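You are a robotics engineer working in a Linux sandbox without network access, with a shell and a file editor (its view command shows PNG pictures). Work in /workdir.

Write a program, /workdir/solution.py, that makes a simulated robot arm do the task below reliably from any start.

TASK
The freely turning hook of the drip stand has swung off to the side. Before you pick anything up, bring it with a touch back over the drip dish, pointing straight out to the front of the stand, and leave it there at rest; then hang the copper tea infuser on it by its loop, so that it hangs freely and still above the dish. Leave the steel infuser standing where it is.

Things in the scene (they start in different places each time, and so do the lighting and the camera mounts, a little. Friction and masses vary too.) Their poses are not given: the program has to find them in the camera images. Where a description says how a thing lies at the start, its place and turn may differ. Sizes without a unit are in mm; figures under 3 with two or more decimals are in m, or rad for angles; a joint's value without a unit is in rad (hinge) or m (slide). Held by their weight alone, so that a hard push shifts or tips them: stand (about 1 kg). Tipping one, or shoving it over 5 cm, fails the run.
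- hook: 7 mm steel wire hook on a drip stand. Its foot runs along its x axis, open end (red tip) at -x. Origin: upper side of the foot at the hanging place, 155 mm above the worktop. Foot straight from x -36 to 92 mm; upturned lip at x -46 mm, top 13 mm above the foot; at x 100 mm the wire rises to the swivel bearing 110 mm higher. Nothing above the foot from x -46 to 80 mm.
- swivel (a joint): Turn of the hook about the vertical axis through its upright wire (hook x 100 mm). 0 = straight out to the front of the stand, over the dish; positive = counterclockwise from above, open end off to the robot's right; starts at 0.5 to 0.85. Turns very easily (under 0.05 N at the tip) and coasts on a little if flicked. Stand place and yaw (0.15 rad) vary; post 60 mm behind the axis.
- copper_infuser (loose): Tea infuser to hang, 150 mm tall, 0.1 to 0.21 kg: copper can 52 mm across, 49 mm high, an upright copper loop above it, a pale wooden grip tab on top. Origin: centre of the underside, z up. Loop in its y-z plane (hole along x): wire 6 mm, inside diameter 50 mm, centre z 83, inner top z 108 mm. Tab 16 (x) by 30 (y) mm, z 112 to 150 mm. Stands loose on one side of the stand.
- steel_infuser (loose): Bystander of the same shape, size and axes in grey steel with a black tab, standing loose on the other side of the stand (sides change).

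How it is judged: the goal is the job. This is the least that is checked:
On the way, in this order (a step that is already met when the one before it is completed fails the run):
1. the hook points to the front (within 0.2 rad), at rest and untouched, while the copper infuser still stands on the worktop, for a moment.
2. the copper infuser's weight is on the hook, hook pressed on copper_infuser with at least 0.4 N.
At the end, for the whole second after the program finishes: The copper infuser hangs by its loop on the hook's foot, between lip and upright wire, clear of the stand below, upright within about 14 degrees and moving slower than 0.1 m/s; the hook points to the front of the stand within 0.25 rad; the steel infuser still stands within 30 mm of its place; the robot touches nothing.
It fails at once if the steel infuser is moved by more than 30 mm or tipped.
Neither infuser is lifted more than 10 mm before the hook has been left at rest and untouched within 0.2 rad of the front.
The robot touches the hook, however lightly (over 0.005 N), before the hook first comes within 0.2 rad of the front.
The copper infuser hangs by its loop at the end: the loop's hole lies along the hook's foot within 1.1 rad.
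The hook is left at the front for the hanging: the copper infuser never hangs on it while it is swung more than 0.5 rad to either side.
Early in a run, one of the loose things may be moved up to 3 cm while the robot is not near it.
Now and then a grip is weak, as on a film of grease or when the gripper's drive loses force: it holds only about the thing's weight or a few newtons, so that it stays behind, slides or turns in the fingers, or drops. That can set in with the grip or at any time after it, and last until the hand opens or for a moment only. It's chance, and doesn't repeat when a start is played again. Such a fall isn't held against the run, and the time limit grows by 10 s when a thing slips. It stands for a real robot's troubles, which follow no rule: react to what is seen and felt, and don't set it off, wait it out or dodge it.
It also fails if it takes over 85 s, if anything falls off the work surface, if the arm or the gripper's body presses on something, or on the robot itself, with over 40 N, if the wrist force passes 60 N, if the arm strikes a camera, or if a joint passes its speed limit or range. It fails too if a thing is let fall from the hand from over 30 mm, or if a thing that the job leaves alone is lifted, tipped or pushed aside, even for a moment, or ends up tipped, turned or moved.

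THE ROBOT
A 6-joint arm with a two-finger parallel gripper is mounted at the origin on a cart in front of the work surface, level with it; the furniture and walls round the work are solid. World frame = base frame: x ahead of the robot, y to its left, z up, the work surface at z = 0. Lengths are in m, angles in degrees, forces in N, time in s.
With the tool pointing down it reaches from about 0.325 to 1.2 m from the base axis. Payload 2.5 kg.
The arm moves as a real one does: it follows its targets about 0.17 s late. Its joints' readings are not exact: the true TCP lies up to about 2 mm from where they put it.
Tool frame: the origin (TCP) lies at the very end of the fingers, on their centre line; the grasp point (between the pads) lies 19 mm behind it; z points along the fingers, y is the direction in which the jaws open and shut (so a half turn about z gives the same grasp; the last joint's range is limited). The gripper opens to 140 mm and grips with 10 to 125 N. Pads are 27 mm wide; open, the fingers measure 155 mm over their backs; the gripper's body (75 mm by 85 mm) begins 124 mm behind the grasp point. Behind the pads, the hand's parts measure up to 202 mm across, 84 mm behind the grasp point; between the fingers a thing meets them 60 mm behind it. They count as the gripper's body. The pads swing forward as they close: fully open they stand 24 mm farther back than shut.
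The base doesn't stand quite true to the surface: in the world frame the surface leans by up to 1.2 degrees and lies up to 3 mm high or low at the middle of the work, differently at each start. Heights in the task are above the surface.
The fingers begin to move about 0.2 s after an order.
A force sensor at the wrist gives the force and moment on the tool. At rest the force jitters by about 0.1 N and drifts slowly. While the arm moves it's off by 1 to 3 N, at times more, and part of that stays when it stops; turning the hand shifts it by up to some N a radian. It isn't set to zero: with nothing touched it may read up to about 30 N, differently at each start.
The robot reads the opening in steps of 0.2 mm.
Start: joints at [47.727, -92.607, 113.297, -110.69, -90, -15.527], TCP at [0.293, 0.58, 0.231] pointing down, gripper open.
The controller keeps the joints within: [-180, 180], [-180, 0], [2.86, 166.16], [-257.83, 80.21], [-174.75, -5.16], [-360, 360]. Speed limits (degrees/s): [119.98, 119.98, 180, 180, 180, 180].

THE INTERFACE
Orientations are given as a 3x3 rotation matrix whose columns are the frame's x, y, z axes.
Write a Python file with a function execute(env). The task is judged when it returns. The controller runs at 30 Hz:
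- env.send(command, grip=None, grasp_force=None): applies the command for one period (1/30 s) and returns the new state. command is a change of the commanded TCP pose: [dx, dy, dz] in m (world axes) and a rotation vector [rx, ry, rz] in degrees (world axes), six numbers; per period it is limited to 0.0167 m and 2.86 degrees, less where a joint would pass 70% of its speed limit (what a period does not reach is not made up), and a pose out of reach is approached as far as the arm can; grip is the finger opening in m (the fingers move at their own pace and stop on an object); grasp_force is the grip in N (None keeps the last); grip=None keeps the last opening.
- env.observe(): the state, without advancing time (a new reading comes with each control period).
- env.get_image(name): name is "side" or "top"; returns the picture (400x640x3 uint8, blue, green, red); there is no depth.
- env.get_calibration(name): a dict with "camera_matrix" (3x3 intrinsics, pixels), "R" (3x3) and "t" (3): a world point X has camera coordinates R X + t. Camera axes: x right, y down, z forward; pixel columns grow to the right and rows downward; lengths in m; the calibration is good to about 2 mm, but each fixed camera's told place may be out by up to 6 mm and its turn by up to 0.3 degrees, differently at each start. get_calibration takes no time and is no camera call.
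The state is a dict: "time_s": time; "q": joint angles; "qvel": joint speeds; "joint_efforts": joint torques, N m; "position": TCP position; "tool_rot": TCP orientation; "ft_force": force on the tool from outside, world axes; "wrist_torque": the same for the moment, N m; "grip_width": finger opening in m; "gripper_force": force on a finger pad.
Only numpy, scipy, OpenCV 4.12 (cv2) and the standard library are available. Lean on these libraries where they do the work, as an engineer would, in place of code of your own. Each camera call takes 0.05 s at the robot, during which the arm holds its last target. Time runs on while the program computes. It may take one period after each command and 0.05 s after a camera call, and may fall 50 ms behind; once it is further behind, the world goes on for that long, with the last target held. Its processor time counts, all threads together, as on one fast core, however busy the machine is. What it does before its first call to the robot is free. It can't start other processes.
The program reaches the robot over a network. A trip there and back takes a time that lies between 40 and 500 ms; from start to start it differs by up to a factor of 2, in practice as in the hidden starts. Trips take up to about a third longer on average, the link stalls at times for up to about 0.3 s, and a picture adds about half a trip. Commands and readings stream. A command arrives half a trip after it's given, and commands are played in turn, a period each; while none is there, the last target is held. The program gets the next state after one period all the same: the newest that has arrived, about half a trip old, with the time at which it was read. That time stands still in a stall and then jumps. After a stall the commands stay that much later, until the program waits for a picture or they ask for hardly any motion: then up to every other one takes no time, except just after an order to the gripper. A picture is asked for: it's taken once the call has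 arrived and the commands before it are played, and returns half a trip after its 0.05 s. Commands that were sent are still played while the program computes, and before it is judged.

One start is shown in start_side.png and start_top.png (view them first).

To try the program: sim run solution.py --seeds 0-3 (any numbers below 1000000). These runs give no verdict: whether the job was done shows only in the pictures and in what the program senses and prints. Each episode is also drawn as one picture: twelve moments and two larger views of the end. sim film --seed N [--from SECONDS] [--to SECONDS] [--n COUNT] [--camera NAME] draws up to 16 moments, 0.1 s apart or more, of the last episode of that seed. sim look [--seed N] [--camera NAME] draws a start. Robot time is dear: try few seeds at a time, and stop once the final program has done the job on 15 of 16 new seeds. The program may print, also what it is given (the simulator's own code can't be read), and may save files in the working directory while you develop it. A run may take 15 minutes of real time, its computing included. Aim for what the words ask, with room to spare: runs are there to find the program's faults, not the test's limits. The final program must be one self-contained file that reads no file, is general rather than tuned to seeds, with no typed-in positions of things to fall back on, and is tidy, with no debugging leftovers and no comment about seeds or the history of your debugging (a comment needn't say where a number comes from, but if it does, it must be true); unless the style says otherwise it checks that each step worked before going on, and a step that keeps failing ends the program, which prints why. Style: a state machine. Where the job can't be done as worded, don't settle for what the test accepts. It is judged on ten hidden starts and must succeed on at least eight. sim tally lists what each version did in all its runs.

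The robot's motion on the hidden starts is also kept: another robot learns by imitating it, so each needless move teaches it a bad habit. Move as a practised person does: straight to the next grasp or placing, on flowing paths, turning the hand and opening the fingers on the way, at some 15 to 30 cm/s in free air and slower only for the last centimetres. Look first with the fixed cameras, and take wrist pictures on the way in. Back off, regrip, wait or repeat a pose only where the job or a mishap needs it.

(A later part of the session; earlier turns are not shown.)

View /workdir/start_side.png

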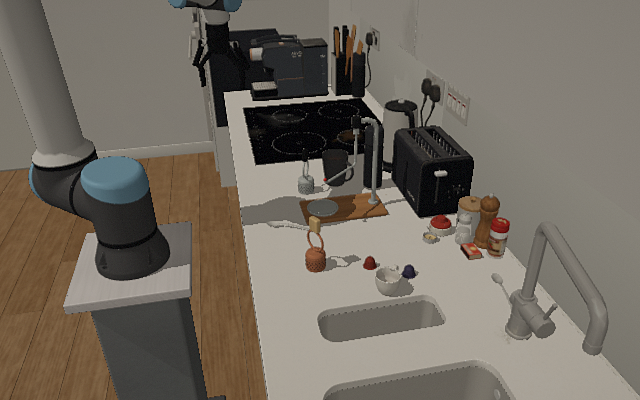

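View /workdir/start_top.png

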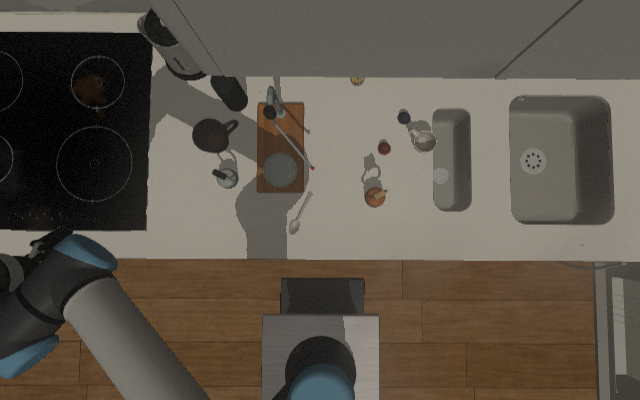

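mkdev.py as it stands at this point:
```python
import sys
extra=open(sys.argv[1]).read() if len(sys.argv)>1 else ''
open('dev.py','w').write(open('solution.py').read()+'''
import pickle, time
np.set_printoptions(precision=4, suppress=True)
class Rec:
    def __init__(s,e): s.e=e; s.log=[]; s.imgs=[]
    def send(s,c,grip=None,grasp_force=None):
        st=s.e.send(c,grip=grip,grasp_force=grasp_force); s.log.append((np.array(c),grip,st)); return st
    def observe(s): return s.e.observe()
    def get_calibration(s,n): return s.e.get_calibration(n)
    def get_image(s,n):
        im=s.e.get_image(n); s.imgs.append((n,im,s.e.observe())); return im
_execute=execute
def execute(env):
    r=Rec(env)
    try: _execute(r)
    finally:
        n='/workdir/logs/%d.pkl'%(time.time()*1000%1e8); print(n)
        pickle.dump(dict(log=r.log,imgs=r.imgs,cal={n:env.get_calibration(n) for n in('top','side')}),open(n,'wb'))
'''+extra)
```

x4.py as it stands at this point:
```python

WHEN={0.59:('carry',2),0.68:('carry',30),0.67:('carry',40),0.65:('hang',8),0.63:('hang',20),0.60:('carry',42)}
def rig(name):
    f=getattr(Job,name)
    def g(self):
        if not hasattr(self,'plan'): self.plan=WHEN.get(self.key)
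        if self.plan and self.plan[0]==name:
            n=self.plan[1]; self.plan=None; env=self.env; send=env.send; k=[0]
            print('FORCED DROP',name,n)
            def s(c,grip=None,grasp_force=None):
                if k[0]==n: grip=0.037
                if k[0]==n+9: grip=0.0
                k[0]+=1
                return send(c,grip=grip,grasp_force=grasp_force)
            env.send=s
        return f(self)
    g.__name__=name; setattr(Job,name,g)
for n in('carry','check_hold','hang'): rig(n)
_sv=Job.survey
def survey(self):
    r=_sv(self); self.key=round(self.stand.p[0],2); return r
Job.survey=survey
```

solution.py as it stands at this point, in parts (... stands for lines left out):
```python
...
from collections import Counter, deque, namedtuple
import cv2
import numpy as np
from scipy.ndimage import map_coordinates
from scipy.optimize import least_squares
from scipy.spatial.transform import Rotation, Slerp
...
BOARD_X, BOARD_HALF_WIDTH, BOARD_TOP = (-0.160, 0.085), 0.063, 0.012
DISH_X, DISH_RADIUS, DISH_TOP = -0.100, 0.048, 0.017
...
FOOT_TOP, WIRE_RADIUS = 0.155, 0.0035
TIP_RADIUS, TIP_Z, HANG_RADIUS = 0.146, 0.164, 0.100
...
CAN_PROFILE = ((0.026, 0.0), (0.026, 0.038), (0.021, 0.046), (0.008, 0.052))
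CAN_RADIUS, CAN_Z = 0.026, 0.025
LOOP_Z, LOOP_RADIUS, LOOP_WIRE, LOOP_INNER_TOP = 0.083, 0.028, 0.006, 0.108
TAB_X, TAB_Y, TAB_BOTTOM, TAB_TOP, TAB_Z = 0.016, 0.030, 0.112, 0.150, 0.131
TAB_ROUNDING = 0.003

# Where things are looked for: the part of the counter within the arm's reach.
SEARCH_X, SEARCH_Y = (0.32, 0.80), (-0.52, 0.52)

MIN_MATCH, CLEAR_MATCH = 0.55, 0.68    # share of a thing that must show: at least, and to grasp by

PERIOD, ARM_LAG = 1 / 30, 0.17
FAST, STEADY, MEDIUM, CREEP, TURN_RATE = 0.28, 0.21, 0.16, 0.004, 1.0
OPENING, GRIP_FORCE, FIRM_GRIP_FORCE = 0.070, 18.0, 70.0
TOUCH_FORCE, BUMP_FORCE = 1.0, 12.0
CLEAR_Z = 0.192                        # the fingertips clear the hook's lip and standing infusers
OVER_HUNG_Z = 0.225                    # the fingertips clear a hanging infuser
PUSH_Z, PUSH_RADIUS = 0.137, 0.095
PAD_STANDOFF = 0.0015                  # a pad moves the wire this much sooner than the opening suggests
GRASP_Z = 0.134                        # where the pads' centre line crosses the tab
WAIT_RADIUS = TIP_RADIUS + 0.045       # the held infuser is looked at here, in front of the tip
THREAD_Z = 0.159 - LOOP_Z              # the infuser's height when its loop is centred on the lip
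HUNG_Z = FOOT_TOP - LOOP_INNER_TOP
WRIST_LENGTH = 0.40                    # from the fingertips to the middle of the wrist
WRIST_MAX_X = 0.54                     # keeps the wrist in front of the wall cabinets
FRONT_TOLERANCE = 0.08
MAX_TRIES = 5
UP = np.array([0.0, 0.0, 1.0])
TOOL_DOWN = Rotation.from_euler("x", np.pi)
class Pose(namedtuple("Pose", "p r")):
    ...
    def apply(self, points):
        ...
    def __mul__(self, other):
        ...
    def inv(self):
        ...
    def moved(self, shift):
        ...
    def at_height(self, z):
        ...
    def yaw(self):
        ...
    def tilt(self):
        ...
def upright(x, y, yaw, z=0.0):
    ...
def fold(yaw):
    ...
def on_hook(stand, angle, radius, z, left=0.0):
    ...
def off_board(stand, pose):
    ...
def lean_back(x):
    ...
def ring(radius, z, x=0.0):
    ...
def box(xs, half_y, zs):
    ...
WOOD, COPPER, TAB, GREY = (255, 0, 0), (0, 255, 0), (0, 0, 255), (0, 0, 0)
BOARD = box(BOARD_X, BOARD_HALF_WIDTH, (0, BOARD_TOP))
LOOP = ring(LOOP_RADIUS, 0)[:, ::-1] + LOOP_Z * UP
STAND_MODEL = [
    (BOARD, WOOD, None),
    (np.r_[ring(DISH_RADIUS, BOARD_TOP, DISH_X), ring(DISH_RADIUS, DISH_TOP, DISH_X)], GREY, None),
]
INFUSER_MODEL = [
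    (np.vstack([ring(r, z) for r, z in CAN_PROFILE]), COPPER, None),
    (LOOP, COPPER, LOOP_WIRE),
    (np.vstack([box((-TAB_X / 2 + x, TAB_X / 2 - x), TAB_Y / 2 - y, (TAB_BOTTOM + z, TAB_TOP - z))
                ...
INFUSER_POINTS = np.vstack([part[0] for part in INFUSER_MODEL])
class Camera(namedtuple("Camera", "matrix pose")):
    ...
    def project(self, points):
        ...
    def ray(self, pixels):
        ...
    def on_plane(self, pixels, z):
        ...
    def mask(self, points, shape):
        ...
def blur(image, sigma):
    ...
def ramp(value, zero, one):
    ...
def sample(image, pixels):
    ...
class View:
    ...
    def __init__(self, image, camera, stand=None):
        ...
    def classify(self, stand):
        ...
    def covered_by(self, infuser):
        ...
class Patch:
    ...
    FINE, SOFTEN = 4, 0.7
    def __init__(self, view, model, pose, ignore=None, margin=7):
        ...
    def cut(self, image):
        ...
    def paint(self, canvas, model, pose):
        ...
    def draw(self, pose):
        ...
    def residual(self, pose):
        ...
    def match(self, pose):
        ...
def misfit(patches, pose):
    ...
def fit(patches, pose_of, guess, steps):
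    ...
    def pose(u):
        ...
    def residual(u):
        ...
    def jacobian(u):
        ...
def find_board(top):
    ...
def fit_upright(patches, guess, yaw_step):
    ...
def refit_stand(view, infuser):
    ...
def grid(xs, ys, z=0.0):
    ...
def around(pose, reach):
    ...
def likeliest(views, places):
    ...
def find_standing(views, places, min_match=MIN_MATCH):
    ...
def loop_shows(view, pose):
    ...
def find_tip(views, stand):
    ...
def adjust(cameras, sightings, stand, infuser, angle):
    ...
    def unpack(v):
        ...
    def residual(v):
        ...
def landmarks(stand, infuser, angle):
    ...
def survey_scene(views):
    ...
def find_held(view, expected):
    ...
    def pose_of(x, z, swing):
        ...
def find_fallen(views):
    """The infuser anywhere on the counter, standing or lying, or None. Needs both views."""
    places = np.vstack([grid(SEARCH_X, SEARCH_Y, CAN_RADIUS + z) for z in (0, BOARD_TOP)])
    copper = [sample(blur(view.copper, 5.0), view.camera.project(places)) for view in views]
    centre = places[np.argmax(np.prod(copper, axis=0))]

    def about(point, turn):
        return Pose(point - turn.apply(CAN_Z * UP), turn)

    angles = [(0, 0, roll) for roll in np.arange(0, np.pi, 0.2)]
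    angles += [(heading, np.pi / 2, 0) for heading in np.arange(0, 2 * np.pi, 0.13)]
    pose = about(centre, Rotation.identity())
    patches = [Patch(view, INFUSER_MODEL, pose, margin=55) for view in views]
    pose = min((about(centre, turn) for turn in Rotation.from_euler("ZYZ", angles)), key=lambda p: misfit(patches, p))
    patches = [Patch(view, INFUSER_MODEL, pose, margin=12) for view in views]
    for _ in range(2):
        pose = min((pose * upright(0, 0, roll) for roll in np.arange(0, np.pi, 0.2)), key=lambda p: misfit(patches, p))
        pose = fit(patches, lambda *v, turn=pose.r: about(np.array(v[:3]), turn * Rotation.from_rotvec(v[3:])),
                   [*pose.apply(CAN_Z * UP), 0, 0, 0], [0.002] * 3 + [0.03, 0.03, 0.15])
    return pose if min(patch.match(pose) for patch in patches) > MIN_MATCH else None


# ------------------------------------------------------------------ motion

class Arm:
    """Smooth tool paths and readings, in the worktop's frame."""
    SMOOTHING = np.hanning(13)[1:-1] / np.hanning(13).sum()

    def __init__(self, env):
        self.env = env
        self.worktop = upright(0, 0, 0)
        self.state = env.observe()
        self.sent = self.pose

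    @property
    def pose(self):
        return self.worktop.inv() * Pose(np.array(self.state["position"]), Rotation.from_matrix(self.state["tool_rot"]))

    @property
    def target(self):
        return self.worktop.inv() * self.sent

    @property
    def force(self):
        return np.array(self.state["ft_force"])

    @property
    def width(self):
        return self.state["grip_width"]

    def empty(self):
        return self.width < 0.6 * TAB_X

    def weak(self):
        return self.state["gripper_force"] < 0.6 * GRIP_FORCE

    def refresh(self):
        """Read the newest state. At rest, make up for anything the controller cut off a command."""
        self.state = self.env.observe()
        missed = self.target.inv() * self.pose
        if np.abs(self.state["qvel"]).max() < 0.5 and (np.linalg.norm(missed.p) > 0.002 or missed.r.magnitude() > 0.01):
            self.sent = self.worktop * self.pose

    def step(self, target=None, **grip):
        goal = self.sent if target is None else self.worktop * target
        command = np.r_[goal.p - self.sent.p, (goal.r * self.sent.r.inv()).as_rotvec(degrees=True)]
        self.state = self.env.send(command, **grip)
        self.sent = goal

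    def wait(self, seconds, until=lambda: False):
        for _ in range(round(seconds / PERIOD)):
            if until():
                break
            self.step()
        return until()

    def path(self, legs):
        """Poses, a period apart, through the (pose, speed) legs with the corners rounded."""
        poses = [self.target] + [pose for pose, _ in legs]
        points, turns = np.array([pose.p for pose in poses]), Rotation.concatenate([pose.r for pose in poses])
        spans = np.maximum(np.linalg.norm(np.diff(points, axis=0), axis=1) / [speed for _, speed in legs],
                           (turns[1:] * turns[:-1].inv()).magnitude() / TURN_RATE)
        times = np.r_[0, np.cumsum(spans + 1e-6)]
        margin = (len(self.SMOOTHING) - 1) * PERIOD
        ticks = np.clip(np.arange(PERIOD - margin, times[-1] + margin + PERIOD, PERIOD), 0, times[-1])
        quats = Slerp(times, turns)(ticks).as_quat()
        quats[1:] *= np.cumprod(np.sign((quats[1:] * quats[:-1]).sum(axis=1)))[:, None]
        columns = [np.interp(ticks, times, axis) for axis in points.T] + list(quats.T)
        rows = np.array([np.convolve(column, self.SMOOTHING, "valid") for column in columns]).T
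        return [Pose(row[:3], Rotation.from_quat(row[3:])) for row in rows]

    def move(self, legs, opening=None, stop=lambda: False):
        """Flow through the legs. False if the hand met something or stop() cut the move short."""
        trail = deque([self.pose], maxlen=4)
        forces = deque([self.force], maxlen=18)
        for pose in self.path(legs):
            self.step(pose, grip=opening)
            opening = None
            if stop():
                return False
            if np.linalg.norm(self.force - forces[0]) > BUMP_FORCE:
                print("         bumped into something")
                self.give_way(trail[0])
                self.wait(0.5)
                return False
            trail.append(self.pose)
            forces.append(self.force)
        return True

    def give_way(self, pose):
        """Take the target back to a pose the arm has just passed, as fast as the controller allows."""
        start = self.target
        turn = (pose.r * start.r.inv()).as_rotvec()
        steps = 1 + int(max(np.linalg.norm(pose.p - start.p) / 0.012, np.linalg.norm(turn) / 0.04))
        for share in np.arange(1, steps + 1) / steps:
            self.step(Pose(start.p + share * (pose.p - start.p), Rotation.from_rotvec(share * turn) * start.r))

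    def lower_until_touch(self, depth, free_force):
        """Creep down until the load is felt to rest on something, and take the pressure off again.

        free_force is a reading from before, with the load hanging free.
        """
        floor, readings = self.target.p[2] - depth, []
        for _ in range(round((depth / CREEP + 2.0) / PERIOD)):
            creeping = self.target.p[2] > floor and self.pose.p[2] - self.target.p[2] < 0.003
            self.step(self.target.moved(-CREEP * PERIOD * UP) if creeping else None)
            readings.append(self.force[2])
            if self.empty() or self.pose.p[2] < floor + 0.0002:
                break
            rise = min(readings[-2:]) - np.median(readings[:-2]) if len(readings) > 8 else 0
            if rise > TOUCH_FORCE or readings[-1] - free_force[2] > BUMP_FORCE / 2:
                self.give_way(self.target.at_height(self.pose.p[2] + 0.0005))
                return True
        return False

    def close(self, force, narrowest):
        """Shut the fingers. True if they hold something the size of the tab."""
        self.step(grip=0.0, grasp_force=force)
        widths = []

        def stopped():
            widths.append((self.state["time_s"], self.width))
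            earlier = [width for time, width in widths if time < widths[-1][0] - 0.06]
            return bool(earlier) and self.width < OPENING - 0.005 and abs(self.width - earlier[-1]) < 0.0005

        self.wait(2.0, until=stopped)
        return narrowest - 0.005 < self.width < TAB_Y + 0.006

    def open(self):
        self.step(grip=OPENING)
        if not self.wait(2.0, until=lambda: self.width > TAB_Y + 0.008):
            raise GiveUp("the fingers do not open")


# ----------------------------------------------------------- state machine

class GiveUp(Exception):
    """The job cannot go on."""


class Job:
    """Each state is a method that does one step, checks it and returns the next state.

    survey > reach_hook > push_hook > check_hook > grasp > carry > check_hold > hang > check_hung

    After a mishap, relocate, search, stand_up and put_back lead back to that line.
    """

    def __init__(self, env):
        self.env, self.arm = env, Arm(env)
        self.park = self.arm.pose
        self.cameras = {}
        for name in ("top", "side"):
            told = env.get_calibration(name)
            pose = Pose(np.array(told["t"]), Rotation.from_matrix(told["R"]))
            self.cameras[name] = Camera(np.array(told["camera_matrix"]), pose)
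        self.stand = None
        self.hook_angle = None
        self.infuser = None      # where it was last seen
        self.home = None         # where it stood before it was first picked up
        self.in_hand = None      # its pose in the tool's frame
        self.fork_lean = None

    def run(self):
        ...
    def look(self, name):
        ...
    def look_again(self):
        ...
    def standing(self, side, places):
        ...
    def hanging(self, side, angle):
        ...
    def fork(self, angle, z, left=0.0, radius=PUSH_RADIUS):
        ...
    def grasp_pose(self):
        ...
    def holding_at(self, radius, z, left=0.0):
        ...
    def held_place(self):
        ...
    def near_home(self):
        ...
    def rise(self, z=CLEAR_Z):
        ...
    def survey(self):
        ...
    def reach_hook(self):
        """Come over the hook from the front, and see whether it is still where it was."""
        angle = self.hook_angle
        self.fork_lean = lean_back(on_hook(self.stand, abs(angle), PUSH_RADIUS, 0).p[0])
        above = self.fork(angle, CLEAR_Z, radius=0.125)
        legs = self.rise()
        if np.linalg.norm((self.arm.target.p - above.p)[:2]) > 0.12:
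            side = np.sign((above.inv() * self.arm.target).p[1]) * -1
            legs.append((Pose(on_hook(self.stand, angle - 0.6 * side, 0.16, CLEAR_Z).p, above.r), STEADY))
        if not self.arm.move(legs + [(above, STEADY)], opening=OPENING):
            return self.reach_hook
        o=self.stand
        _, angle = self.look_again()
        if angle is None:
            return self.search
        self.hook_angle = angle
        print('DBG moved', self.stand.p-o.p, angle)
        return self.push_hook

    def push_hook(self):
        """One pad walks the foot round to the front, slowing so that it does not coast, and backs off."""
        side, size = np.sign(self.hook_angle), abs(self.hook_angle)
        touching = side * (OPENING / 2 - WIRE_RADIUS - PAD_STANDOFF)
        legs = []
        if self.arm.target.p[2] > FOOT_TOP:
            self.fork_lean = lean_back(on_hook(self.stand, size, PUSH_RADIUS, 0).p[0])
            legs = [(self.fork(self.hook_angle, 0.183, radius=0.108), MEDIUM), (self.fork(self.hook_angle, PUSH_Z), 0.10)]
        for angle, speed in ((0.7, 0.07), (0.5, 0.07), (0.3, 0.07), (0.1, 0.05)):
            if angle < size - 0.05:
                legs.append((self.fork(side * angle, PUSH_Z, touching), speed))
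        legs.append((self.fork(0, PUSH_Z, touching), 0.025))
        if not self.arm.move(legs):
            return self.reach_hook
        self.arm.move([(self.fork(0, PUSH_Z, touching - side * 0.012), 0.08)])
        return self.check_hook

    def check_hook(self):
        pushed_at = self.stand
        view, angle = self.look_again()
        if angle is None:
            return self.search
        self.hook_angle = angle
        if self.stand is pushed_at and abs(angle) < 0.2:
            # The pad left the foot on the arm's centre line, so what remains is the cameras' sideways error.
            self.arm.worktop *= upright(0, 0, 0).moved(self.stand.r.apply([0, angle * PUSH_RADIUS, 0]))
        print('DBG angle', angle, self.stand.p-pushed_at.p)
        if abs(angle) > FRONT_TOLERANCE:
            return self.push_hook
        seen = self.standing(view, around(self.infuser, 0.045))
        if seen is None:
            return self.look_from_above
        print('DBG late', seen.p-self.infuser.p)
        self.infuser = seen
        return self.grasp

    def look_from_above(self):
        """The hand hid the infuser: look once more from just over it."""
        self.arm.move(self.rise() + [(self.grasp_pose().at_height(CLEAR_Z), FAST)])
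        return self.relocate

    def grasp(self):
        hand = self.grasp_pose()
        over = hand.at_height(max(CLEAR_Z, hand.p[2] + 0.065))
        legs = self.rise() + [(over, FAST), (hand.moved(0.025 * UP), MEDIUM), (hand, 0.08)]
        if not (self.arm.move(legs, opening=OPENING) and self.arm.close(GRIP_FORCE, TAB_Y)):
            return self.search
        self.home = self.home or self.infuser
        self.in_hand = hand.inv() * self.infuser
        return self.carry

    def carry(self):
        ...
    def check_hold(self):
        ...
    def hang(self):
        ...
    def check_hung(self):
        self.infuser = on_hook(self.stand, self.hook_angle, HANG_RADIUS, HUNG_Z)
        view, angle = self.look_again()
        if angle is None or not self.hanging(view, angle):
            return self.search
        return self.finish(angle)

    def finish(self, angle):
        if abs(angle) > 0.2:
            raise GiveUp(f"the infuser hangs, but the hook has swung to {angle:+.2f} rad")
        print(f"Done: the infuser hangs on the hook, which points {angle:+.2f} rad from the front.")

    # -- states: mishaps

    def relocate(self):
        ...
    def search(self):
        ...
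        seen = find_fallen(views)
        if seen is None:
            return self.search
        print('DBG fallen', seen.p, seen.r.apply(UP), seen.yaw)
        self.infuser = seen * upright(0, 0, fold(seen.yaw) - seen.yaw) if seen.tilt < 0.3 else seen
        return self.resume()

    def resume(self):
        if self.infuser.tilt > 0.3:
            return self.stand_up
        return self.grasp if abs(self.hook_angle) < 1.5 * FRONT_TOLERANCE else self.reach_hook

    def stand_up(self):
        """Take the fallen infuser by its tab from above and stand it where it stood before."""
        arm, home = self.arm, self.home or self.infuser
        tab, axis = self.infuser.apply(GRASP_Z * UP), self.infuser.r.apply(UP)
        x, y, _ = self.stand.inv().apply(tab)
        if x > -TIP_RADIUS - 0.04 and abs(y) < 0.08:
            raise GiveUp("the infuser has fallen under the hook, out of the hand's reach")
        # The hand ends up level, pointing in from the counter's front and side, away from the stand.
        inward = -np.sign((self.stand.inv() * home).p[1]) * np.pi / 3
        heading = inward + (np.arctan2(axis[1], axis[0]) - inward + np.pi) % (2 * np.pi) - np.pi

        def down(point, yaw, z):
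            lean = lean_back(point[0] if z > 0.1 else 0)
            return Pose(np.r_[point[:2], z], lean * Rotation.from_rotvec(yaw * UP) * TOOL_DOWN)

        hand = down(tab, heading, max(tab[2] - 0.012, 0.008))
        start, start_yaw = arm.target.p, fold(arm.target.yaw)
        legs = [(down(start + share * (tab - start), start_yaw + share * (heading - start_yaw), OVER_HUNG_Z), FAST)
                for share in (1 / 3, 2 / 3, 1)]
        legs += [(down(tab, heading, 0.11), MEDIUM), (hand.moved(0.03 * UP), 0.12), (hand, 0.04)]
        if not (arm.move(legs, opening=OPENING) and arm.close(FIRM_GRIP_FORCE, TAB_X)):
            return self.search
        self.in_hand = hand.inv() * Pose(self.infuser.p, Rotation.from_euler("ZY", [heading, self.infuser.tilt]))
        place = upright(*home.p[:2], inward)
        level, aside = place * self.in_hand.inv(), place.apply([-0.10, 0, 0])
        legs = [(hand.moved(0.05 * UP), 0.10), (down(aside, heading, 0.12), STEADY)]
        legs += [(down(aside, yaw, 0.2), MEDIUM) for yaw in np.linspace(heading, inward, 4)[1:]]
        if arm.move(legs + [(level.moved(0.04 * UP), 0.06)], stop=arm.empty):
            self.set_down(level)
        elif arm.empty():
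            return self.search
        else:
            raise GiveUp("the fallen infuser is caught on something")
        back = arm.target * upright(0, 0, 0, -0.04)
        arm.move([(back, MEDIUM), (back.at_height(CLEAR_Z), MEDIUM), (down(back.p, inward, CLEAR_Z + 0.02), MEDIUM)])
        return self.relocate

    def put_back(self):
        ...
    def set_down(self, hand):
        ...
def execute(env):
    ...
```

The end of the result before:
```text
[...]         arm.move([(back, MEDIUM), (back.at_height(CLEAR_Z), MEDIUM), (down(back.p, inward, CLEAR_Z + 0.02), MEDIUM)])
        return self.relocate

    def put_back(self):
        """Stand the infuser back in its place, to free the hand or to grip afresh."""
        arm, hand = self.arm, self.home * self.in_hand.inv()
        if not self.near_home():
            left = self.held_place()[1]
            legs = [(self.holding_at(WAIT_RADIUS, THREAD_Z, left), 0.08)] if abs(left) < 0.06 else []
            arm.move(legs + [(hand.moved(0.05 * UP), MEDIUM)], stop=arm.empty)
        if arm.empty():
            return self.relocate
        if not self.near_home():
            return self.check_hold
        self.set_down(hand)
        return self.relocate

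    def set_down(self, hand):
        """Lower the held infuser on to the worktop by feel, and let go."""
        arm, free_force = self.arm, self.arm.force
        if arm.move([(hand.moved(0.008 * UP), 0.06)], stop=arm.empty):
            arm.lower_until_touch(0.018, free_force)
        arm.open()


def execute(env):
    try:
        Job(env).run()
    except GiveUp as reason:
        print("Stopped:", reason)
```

```bash
cd /workdir; python3 - <<'E'
import re
s=open('solution.py').read()
def rep(a,b):
    global s
    assert s.count(a)==1,a
    s=s.replace(a,b)
s=''.join(l for l in s.splitlines(True) if "DBG" not in l and l.strip()!='o=self.stand')
rep("def path(self, legs):","def path(self, legs, turn_rate):")
rep(".magnitude() / TURN_RATE",".magnitude() / turn_rate")
rep("opening=None, stop=lambda: False):","opening=None, stop=lambda: False, turn_rate=TURN_RATE):")
rep("self.path(legs):","self.path(legs, turn_rate):")
rep('''        # The hand ends up level, pointing in from the counter's front and side, away from the stand.
        inward = -np.sign((self.stand.inv() * home).p[1]) * np.pi / 3
''','''        # The hand ends up level, pointing in from the side and front: clear of the stand
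        # and of the wrist's singularity.
        inward = np.radians(-75 if (self.stand.inv() * home).p[1] > 0 else 60)
''')
rep("(level.moved(0.04 * UP), 0.06)]","(level.moved(0.04 * UP), 0.04)]")
rep('''        arm.move([(back, MEDIUM), (back.at_height(CLEAR_Z), MEDIUM), (down(back.p, inward, CLEAR_Z + 0.02), MEDIUM)])
''','''        legs = [(back, MEDIUM), (back.at_height(CLEAR_Z), MEDIUM), (down(back.p, inward, CLEAR_Z), MEDIUM)]
        arm.move(legs, turn_rate=0.6 * TURN_RATE)
''')
rep('''    def grasp(self):
        hand = self.grasp_pose()''','''    def reach_infuser(self):
        hand = self.grasp_pose()''')
rep('''        if not (self.arm.move(legs, opening=OPENING) and self.arm.close(GRIP_FORCE, TAB_Y)):
            return self.search
        self.home = self.home or self.infuser
        self.in_hand = hand.inv() * self.infuser
''','''        return self.grip if self.arm.move(legs, opening=OPENING) else self.search

    def grip(self):
        if not self.arm.close(GRIP_FORCE, TAB_Y):
            return self.search
        if self.arm.weak():
            self.arm.open()
            return self.grip
        self.home = self.home or self.infuser
        self.in_hand = self.arm.target.inv() * self.infuser
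''')
s=re.sub(r"self\.grasp\b(?!_)","self.reach_infuser",s)
rep("survey > reach_hook > push_hook > check_hook > grasp > carry > check_hold > hang > check_hung","survey > reach_hook > push_hook > check_hook > reach_infuser > grip > carry >\n    check_hold > hang > check_hung")
rep("side = np.sign((above.inv() * self.arm.target).p[1]) * -1","side = np.sign((on_hook(self.stand, angle, 0, 0).inv() * self.arm.target).p[1])")
rep('''        self.wait(2.0, until=stopped)
''','''        self.wait(2.0, until=stopped)
''')
rep('''            widths.append((self.state["time_s"], self.width))
            earlier = [width for time, width in widths if time < widths[-1][0] - 0.06]
            return bool(earlier) and self.width < OPENING - 0.005 and abs(self.width - earlier[-1]) < 0.0005''','''            widths.append((self.state["time_s"], self.width))
            earlier = [width for time, width in widths if time < widths[-1][0] - 0.06]
            return bool(earlier) and self.width < TAB_Y + 0.006 and abs(self.width - earlier[-1]) < 0.0005''')
rep('''        self.fork_lean = None
''','''        self.fork_lean = None    # the hand's lean while it pushes the hook
''')
rep('''            legs = [(self.fork(self.hook_angle, 0.183, radius=0.108), MEDIUM), (self.fork(self.hook_angle, PUSH_Z), 0.10)]
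''','''            legs = [(self.fork(self.hook_angle, CLEAR_Z - 0.01, radius=PUSH_RADIUS + 0.013), MEDIUM),
                    (self.fork(self.hook_angle, PUSH_Z), 0.10)]
''')
rep("radius=0.125)","radius=PUSH_RADIUS + 0.03)")
rep('''            self.arm.worktop *= upright(0, 0, 0).moved(self.stand.r.apply([0, angle * PUSH_RADIUS, 0]))''','''            error = self.stand.r.apply([0, angle * PUSH_RADIUS, 0])
            self.arm.worktop = self.arm.worktop.moved(error)''')
rep("FAST, STEADY, MEDIUM, CREEP, TURN_RATE = 0.28, 0.21, 0.16, 0.004, 1.0\n","FAST, STEADY, MEDIUM, CREEP = 0.28, 0.21, 0.16, 0.004    # m/s\nTURN_RATE = 1.0                        # rad/s\n")
rep('''    def resume(self):
''','''    def resume(self):
        """The state to go on with once the infuser has been found again."""
''')
rep('''    def finish(self, angle):
''','''    def finish(self, angle):
        """Report the outcome; there is no next state."""
''')
open('solution.py','w').write(s)
E
cat > x5.py <<'E'

_f=Job.fork; _ch=Job.check_hook
def fork(self,angle,z,left=0.0,radius=PUSH_RADIUS):
    if self.key==0.65 and not hasattr(self,'lied'): angle=max(angle,0.3)
    return _f(self,angle,z,left,radius)
def check_hook(self):
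    if self.key==0.65 and not hasattr(self,'lied'):
        self.lied=1; v,a=self.look_again(); print('really',a); self.hook_angle=0; self.infuser=self.standing(v,around(self.infuser,.045)); return self.reach_infuser
    return _ch(self)
Job.fork=fork; Job.check_hook=check_hook
E
sed "s/0.65:('hang',8),//" x4.py > x6.py; cat x5.py >> x6.py; python3 mkdev.py x6.py; awk 'length>120' solution.py; sim run dev.py --seeds 25,27 | cut -c1-150; sed -n '/^def find_tip/,/^class Job/p' solution.py
```

```text
seed 25: ran (33.87 s, 0.19 s of it while the program computed)
  peaks (forces smoothed over 0.04 s; joint_speed as a share of its limit): {'wrist_N': 9.53, 'joint_speed': 0.29}
  printed:
      0.0 s  survey
      0.5 s  reach_hook
      4.8 s  push_hook
      7.0 s  check_hook
    really 0.2850000000000009
      7.5 s  reach_infuser
      9.4 s  grip
     10.0 s  carry
     11.4 s  check_hold
     11.9 s  put_back
     16.9 s  relocate
     18.2 s  reach_hook
     20.1 s  push_hook
     22.9 s  check_hook
     23.3 s  reach_infuser
     25.3 s  grip
     25.9 s  carry
     27.3 s  check_hold
     27.8 s  hang
     32.0 s  check_hung
    Done: the infuser hangs on the hook, which points -0.00 rad from the front.
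    /workdir/logs/20465096.pkl
seed 27: ran (52.16 s, 0.38 s of it while the program computed)
  peaks (forces smoothed over 0.04 s; joint_speed as a share of its limit): {'wrist_N': 13.07, 'joint_speed': 0.39}
  printed:
      0.0 s  survey
      0.5 s  reach_hook
      5.1 s  push_hook
      8.5 s  check_hook
      9.0 s  reach_infuser
     11.4 s  grip
     12.0 s  carry
    FORCED DROP carry 42
     13.7 s  check_hold
     14.2 s  relocate
     15.2 s  search
     19.1 s  stand_up
     39.5 s  relocate
     39.9 s  reach_infuser
     43.4 s  grip
     44.0 s  carry
     46.5 s  check_hold
     46.9 s  hang
     50.3 s  check_hung
    Done: the infuser hangs on the hook, which points -0.00 rad from the front.
    /workdir/logs/20532282.pkl
seed 25 drawn, picture: /workdir/pics/film_59_25.png
seed 27 drawn, picture: /workdir/pics/film_59_27.png
2 run
def find_tip(views, stand):
    """The hook's angle and its red tip's pixel in each view, or None if the tip is hidden."""
    angles = np.arange(-0.7, 1.2, 0.005)
    arc = stand.apply(np.c_[-TIP_RADIUS * np.cos(angles), -TIP_RADIUS * np.sin(angles), TIP_Z + 0 * angles])
    tracks = [view.camera.project(arc) for view in views]
    near = [sample(cv2.dilate(view.tip, np.ones((5, 5), np.uint8)), track) for view, track in zip(views, tracks)]
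    best = np.argmax(np.prod(np.clip(near, 1e-3, None), axis=0))
    if min(n[best] for n in near) < 0.06:
        return None
    pixels = []
    for view, track in zip(views, tracks):
        u, v = np.round(track[best]).astype(int) - 5
        window = view.tip[v:v + 11, u:u + 11]
        m = cv2.moments(np.clip(window - 0.4 * window.max(), 0, None))
        pixels.append(np.array([u + m["m10"] / m["m00"], v + m["m01"] / m["m00"]]))
    miss = sum(((track - pixel) ** 2).sum(axis=1) for track, pixel in zip(tracks, pixels))
    return angles[np.argmin(miss)], pixels


def adjust(cameras, sightings, stand, infuser, angle):
    """Bundle adjustment of the things, the worktop's lean and the cameras' mounting errors.

    Returns the worktop's frame in the world, then cameras, stand, infuser and hook
    angle in that frame.
    """
    spread = np.r_[0.008, 0.008, 0.002, np.tile([0.003] * 3 + [0.0025] * 3, len(cameras))]
    middle = np.array([stand.p[0] + DISH_X, 0, 0])

    def unpack(v):
        errors = v[7:] * spread
        lean = Rotation.from_rotvec([errors[0], errors[1], 0])
        worktop = Pose(middle - lean.apply(middle) + errors[2] * UP, lean)
        moved = [Camera(c.matrix, Pose(e[:3], Rotation.from_rotvec(e[3:])) * c.pose * worktop)
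                 for c, e in zip(cameras, errors[3:].reshape(-1, 6))]
        return worktop, moved, upright(*v[:3]), upright(*v[3:6]), v[6]

    def residual(v):
        _, moved, *things = unpack(v)
        points = landmarks(*things)
        return np.r_[np.concatenate([(c.project(points) - s).ravel() / 0.4 for c, s in zip(moved, sightings)]),
                     v[7:], v[5] - infuser.yaw]

    guess = np.r_[stand.p[:2], stand.yaw, infuser.p[:2], infuser.yaw, angle, np.zeros(spread.size)]
    return unpack(least_squares(residual, guess, method="lm", x_scale="jac", xtol=1e-4, ftol=1e-4).x)


def landmarks(stand, infuser, angle):
    """The board's upper corners, the infuser's middle and the hook's tip."""
    return np.vstack([stand.apply(BOARD[1::2]), infuser.apply(0.06 * UP),
                      on_hook(stand, angle, TIP_RADIUS, TIP_Z).p])


def survey_scene(views):
    """Worktop, stand, infuser and hook angle from a top and a side view, or None.

    Leaves the views with corrected cameras in the worktop's frame.
    """
    rough = find_board(views[0])
    if rough is None:
        return None
    for view in views:
        view.classify(rough)
    place = likeliest(views, grid(SEARCH_X, SEARCH_Y))
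    cameras, sightings, found = [view.camera for view in views], [], []
    for view in views:
        patch = Patch(view, STAND_MODEL, rough, ignore=view.covered_by(place))
        view.stand = fit_upright([patch], rough, 0.03)
        infuser = find_standing([view], around(place, 0.024))
        if infuser is None or patch.match(view.stand) < MIN_MATCH:
            return None
        found.append((view.stand, infuser))
        sightings.append(view.camera.project(landmarks(view.stand, infuser, 0)))
        # Until the adjustment, each camera is shifted to agree with the first about the stand.
        shift = upright(*(view.stand.p - found[0][0].p)[:2], 0)
        view.camera = Camera(view.camera.matrix, view.camera.pose * shift)
    tip = find_tip(views, found[0][0])
    if tip is None:
        return None
    for sighting, pixel in zip(sightings, tip[1]):
        sighting[-1] = pixel
    worktop, cameras, stand, infuser, angle = adjust(cameras, sightings, *found[0], tip[0])
    for view, camera in zip(views, cameras):
        view.camera, view.stand = camera, stand
    infuser = find_standing(views, around(infuser, 0.004))
    return infuser and (worktop, stand, infuser, angle)


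def find_held(view, expected):
    """The infuser near the expected pose, free to shift and swing in its x-z plane, or None."""
    can = upright(0, 0, 0, CAN_Z)

    def pose_of(x, z, swing):
        return expected * can * Pose(np.array([x, 0, z]), Rotation.from_rotvec([0, swing, 0])) * can.inv()

    shifts = grid((-0.04, 0.04), (-0.032, 0.02))[:, [0, 2, 1]]
    copper = sample(blur(view.copper, 5.0), view.camera.project((expected * can).apply(shifts)))
    x, _, z = shifts[np.argmax(copper)]
    patch = Patch(view, INFUSER_MODEL, pose_of(x, z, 0), margin=12)
    swing = min(np.arange(-0.4, 0.41, 0.08), key=lambda s: misfit([patch], pose_of(x, z, s)))
    pose = fit([patch], pose_of, [x, z, swing], [0.002, 0.002, 0.03])
    return pose if patch.match(pose) > MIN_MATCH else None


def find_fallen(views):
    """The infuser anywhere on the counter, standing or lying, or None. Needs both views."""
    places = np.vstack([grid(SEARCH_X, SEARCH_Y, CAN_RADIUS + z) for z in (0, BOARD_TOP)])
    copper = [sample(blur(view.copper, 5.0), view.camera.project(places)) for view in views]
    centre = places[np.argmax(np.prod(copper, axis=0))]

    def about(point, turn):
        return Pose(point - turn.apply(CAN_Z * UP), turn)

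    angles = [(0, 0, roll) for roll in np.arange(0, np.pi, 0.2)]
    angles += [(heading, np.pi / 2, 0) for heading in np.arange(0, 2 * np.pi, 0.13)]
    pose = about(centre, Rotation.identity())
    patches = [Patch(view, INFUSER_MODEL, pose, margin=55) for view in views]
    pose = min((about(centre, turn) for turn in Rotation.from_euler("ZYZ", angles)), key=lambda p: misfit(patches, p))
    patches = [Patch(view, INFUSER_MODEL, pose, margin=12) for view in views]
    for _ in range(2):
        pose = min((pose * upright(0, 0, roll) for roll in np.arange(0, np.pi, 0.2)), key=lambda p: misfit(patches, p))
        pose = fit(patches, lambda *v, turn=pose.r: about(np.array(v[:3]), turn * Rotation.from_rotvec(v[3:])),
                   [*pose.apply(CAN_Z * UP), 0, 0, 0], [0.002] * 3 + [0.03, 0.03, 0.15])
    return pose if min(patch.match(pose) for patch in patches) > MIN_MATCH else None


# ------------------------------------------------------------------ motion

class Arm:
    """Smooth tool paths and readings, in the worktop's frame."""
    SMOOTHING = np.hanning(13)[1:-1] / np.hanning(13).sum()

    def __init__(self, env):
        self.env = env
        self.worktop = upright(0, 0, 0)
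        self.state = env.observe()
        self.sent = self.pose

    @property
    def pose(self):
        return self.worktop.inv() * Pose(np.array(self.state["position"]), Rotation.from_matrix(self.state["tool_rot"]))

    @property
    def target(self):
        return self.worktop.inv() * self.sent

    @property
    def force(self):
        return np.array(self.state["ft_force"])

    @property
    def width(self):
        return self.state["grip_width"]

    def empty(self):
        return self.width < 0.6 * TAB_X

    def weak(self):
        return self.state["gripper_force"] < 0.6 * GRIP_FORCE

    def refresh(self):
        """Read the newest state. At rest, make up for anything the controller cut off a command."""
        self.state = self.env.observe()
        missed = self.target.inv() * self.pose
        if np.abs(self.state["qvel"]).max() < 0.5 and (np.linalg.norm(missed.p) > 0.002 or missed.r.magnitude() > 0.01):
            self.sent = self.worktop * self.pose

    def step(self, target=None, **grip):
        goal = self.sent if target is None else self.worktop * target
        command = np.r_[goal.p - self.sent.p, (goal.r * self.sent.r.inv()).as_rotvec(degrees=True)]
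        self.state = self.env.send(command, **grip)
        self.sent = goal

    def wait(self, seconds, until=lambda: False):
        for _ in range(round(seconds / PERIOD)):
            if until():
                break
            self.step()
        return until()

    def path(self, legs, turn_rate):
        """Poses, a period apart, through the (pose, speed) legs with the corners rounded."""
        poses = [self.target] + [pose for pose, _ in legs]
        points, turns = np.array([pose.p for pose in poses]), Rotation.concatenate([pose.r for pose in poses])
        spans = np.maximum(np.linalg.norm(np.diff(points, axis=0), axis=1) / [speed for _, speed in legs],
                           (turns[1:] * turns[:-1].inv()).magnitude() / turn_rate)
        times = np.r_[0, np.cumsum(spans + 1e-6)]
        margin = (len(self.SMOOTHING) - 1) * PERIOD
        ticks = np.clip(np.arange(PERIOD - margin, times[-1] + margin + PERIOD, PERIOD), 0, times[-1])
        quats = Slerp(times, turns)(ticks).as_quat()
        quats[1:] *= np.cumprod(np.sign((quats[1:] * quats[:-1]).sum(axis=1)))[:, None]
        columns = [np.interp(ticks, times, axis) for axis in points.T] + list(quats.T)
        rows = np.array([np.convolve(column, self.SMOOTHING, "valid") for column in columns]).T
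        return [Pose(row[:3], Rotation.from_quat(row[3:])) for row in rows]

    def move(self, legs, opening=None, stop=lambda: False, turn_rate=TURN_RATE):
        """Flow through the legs. False if the hand met something or stop() cut the move short."""
        trail = deque([self.pose], maxlen=4)
        forces = deque([self.force], maxlen=18)
        for pose in self.path(legs, turn_rate):
            self.step(pose, grip=opening)
            opening = None
            if stop():
                return False
            if np.linalg.norm(self.force - forces[0]) > BUMP_FORCE:
                print("         bumped into something")
                self.give_way(trail[0])
                self.wait(0.5)
                return False
            trail.append(self.pose)
            forces.append(self.force)
        return True

    def give_way(self, pose):
        """Take the target back to a pose the arm has just passed, as fast as the controller allows."""
        start = self.target
        turn = (pose.r * start.r.inv()).as_rotvec()
        steps = 1 + int(max(np.linalg.norm(pose.p - start.p) / 0.012, np.linalg.norm(turn) / 0.04))
        for share in np.arange(1, steps + 1) / steps:
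            self.step(Pose(start.p + share * (pose.p - start.p), Rotation.from_rotvec(share * turn) * start.r))

    def lower_until_touch(self, depth, free_force):
        """Creep down until the load is felt to rest on something, and take the pressure off again.

        free_force is a reading from before, with the load hanging free.
        """
        floor, readings = self.target.p[2] - depth, []
        for _ in range(round((depth / CREEP + 2.0) / PERIOD)):
            creeping = self.target.p[2] > floor and self.pose.p[2] - self.target.p[2] < 0.003
            self.step(self.target.moved(-CREEP * PERIOD * UP) if creeping else None)
            readings.append(self.force[2])
            if self.empty() or self.pose.p[2] < floor + 0.0002:
                break
            rise = min(readings[-2:]) - np.median(readings[:-2]) if len(readings) > 8 else 0
            if rise > TOUCH_FORCE or readings[-1] - free_force[2] > BUMP_FORCE / 2:
                self.give_way(self.target.at_height(self.pose.p[2] + 0.0005))
                return True
        return False

    def close(self, force, narrowest):
        """Shut the fingers. True if they hold something the size of the tab."""
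        self.step(grip=0.0, grasp_force=force)
        widths = []

        def stopped():
            widths.append((self.state["time_s"], self.width))
            earlier = [width for time, width in widths if time < widths[-1][0] - 0.06]
            return bool(earlier) and self.width < TAB_Y + 0.006 and abs(self.width - earlier[-1]) < 0.0005

        self.wait(2.0, until=stopped)
        return narrowest - 0.005 < self.width < TAB_Y + 0.006

    def open(self):
        self.step(grip=OPENING)
        if not self.wait(2.0, until=lambda: self.width > TAB_Y + 0.008):
            raise GiveUp("the fingers do not open")


# ----------------------------------------------------------- state machine

class GiveUp(Exception):
    """The job cannot go on."""


class Job:
```

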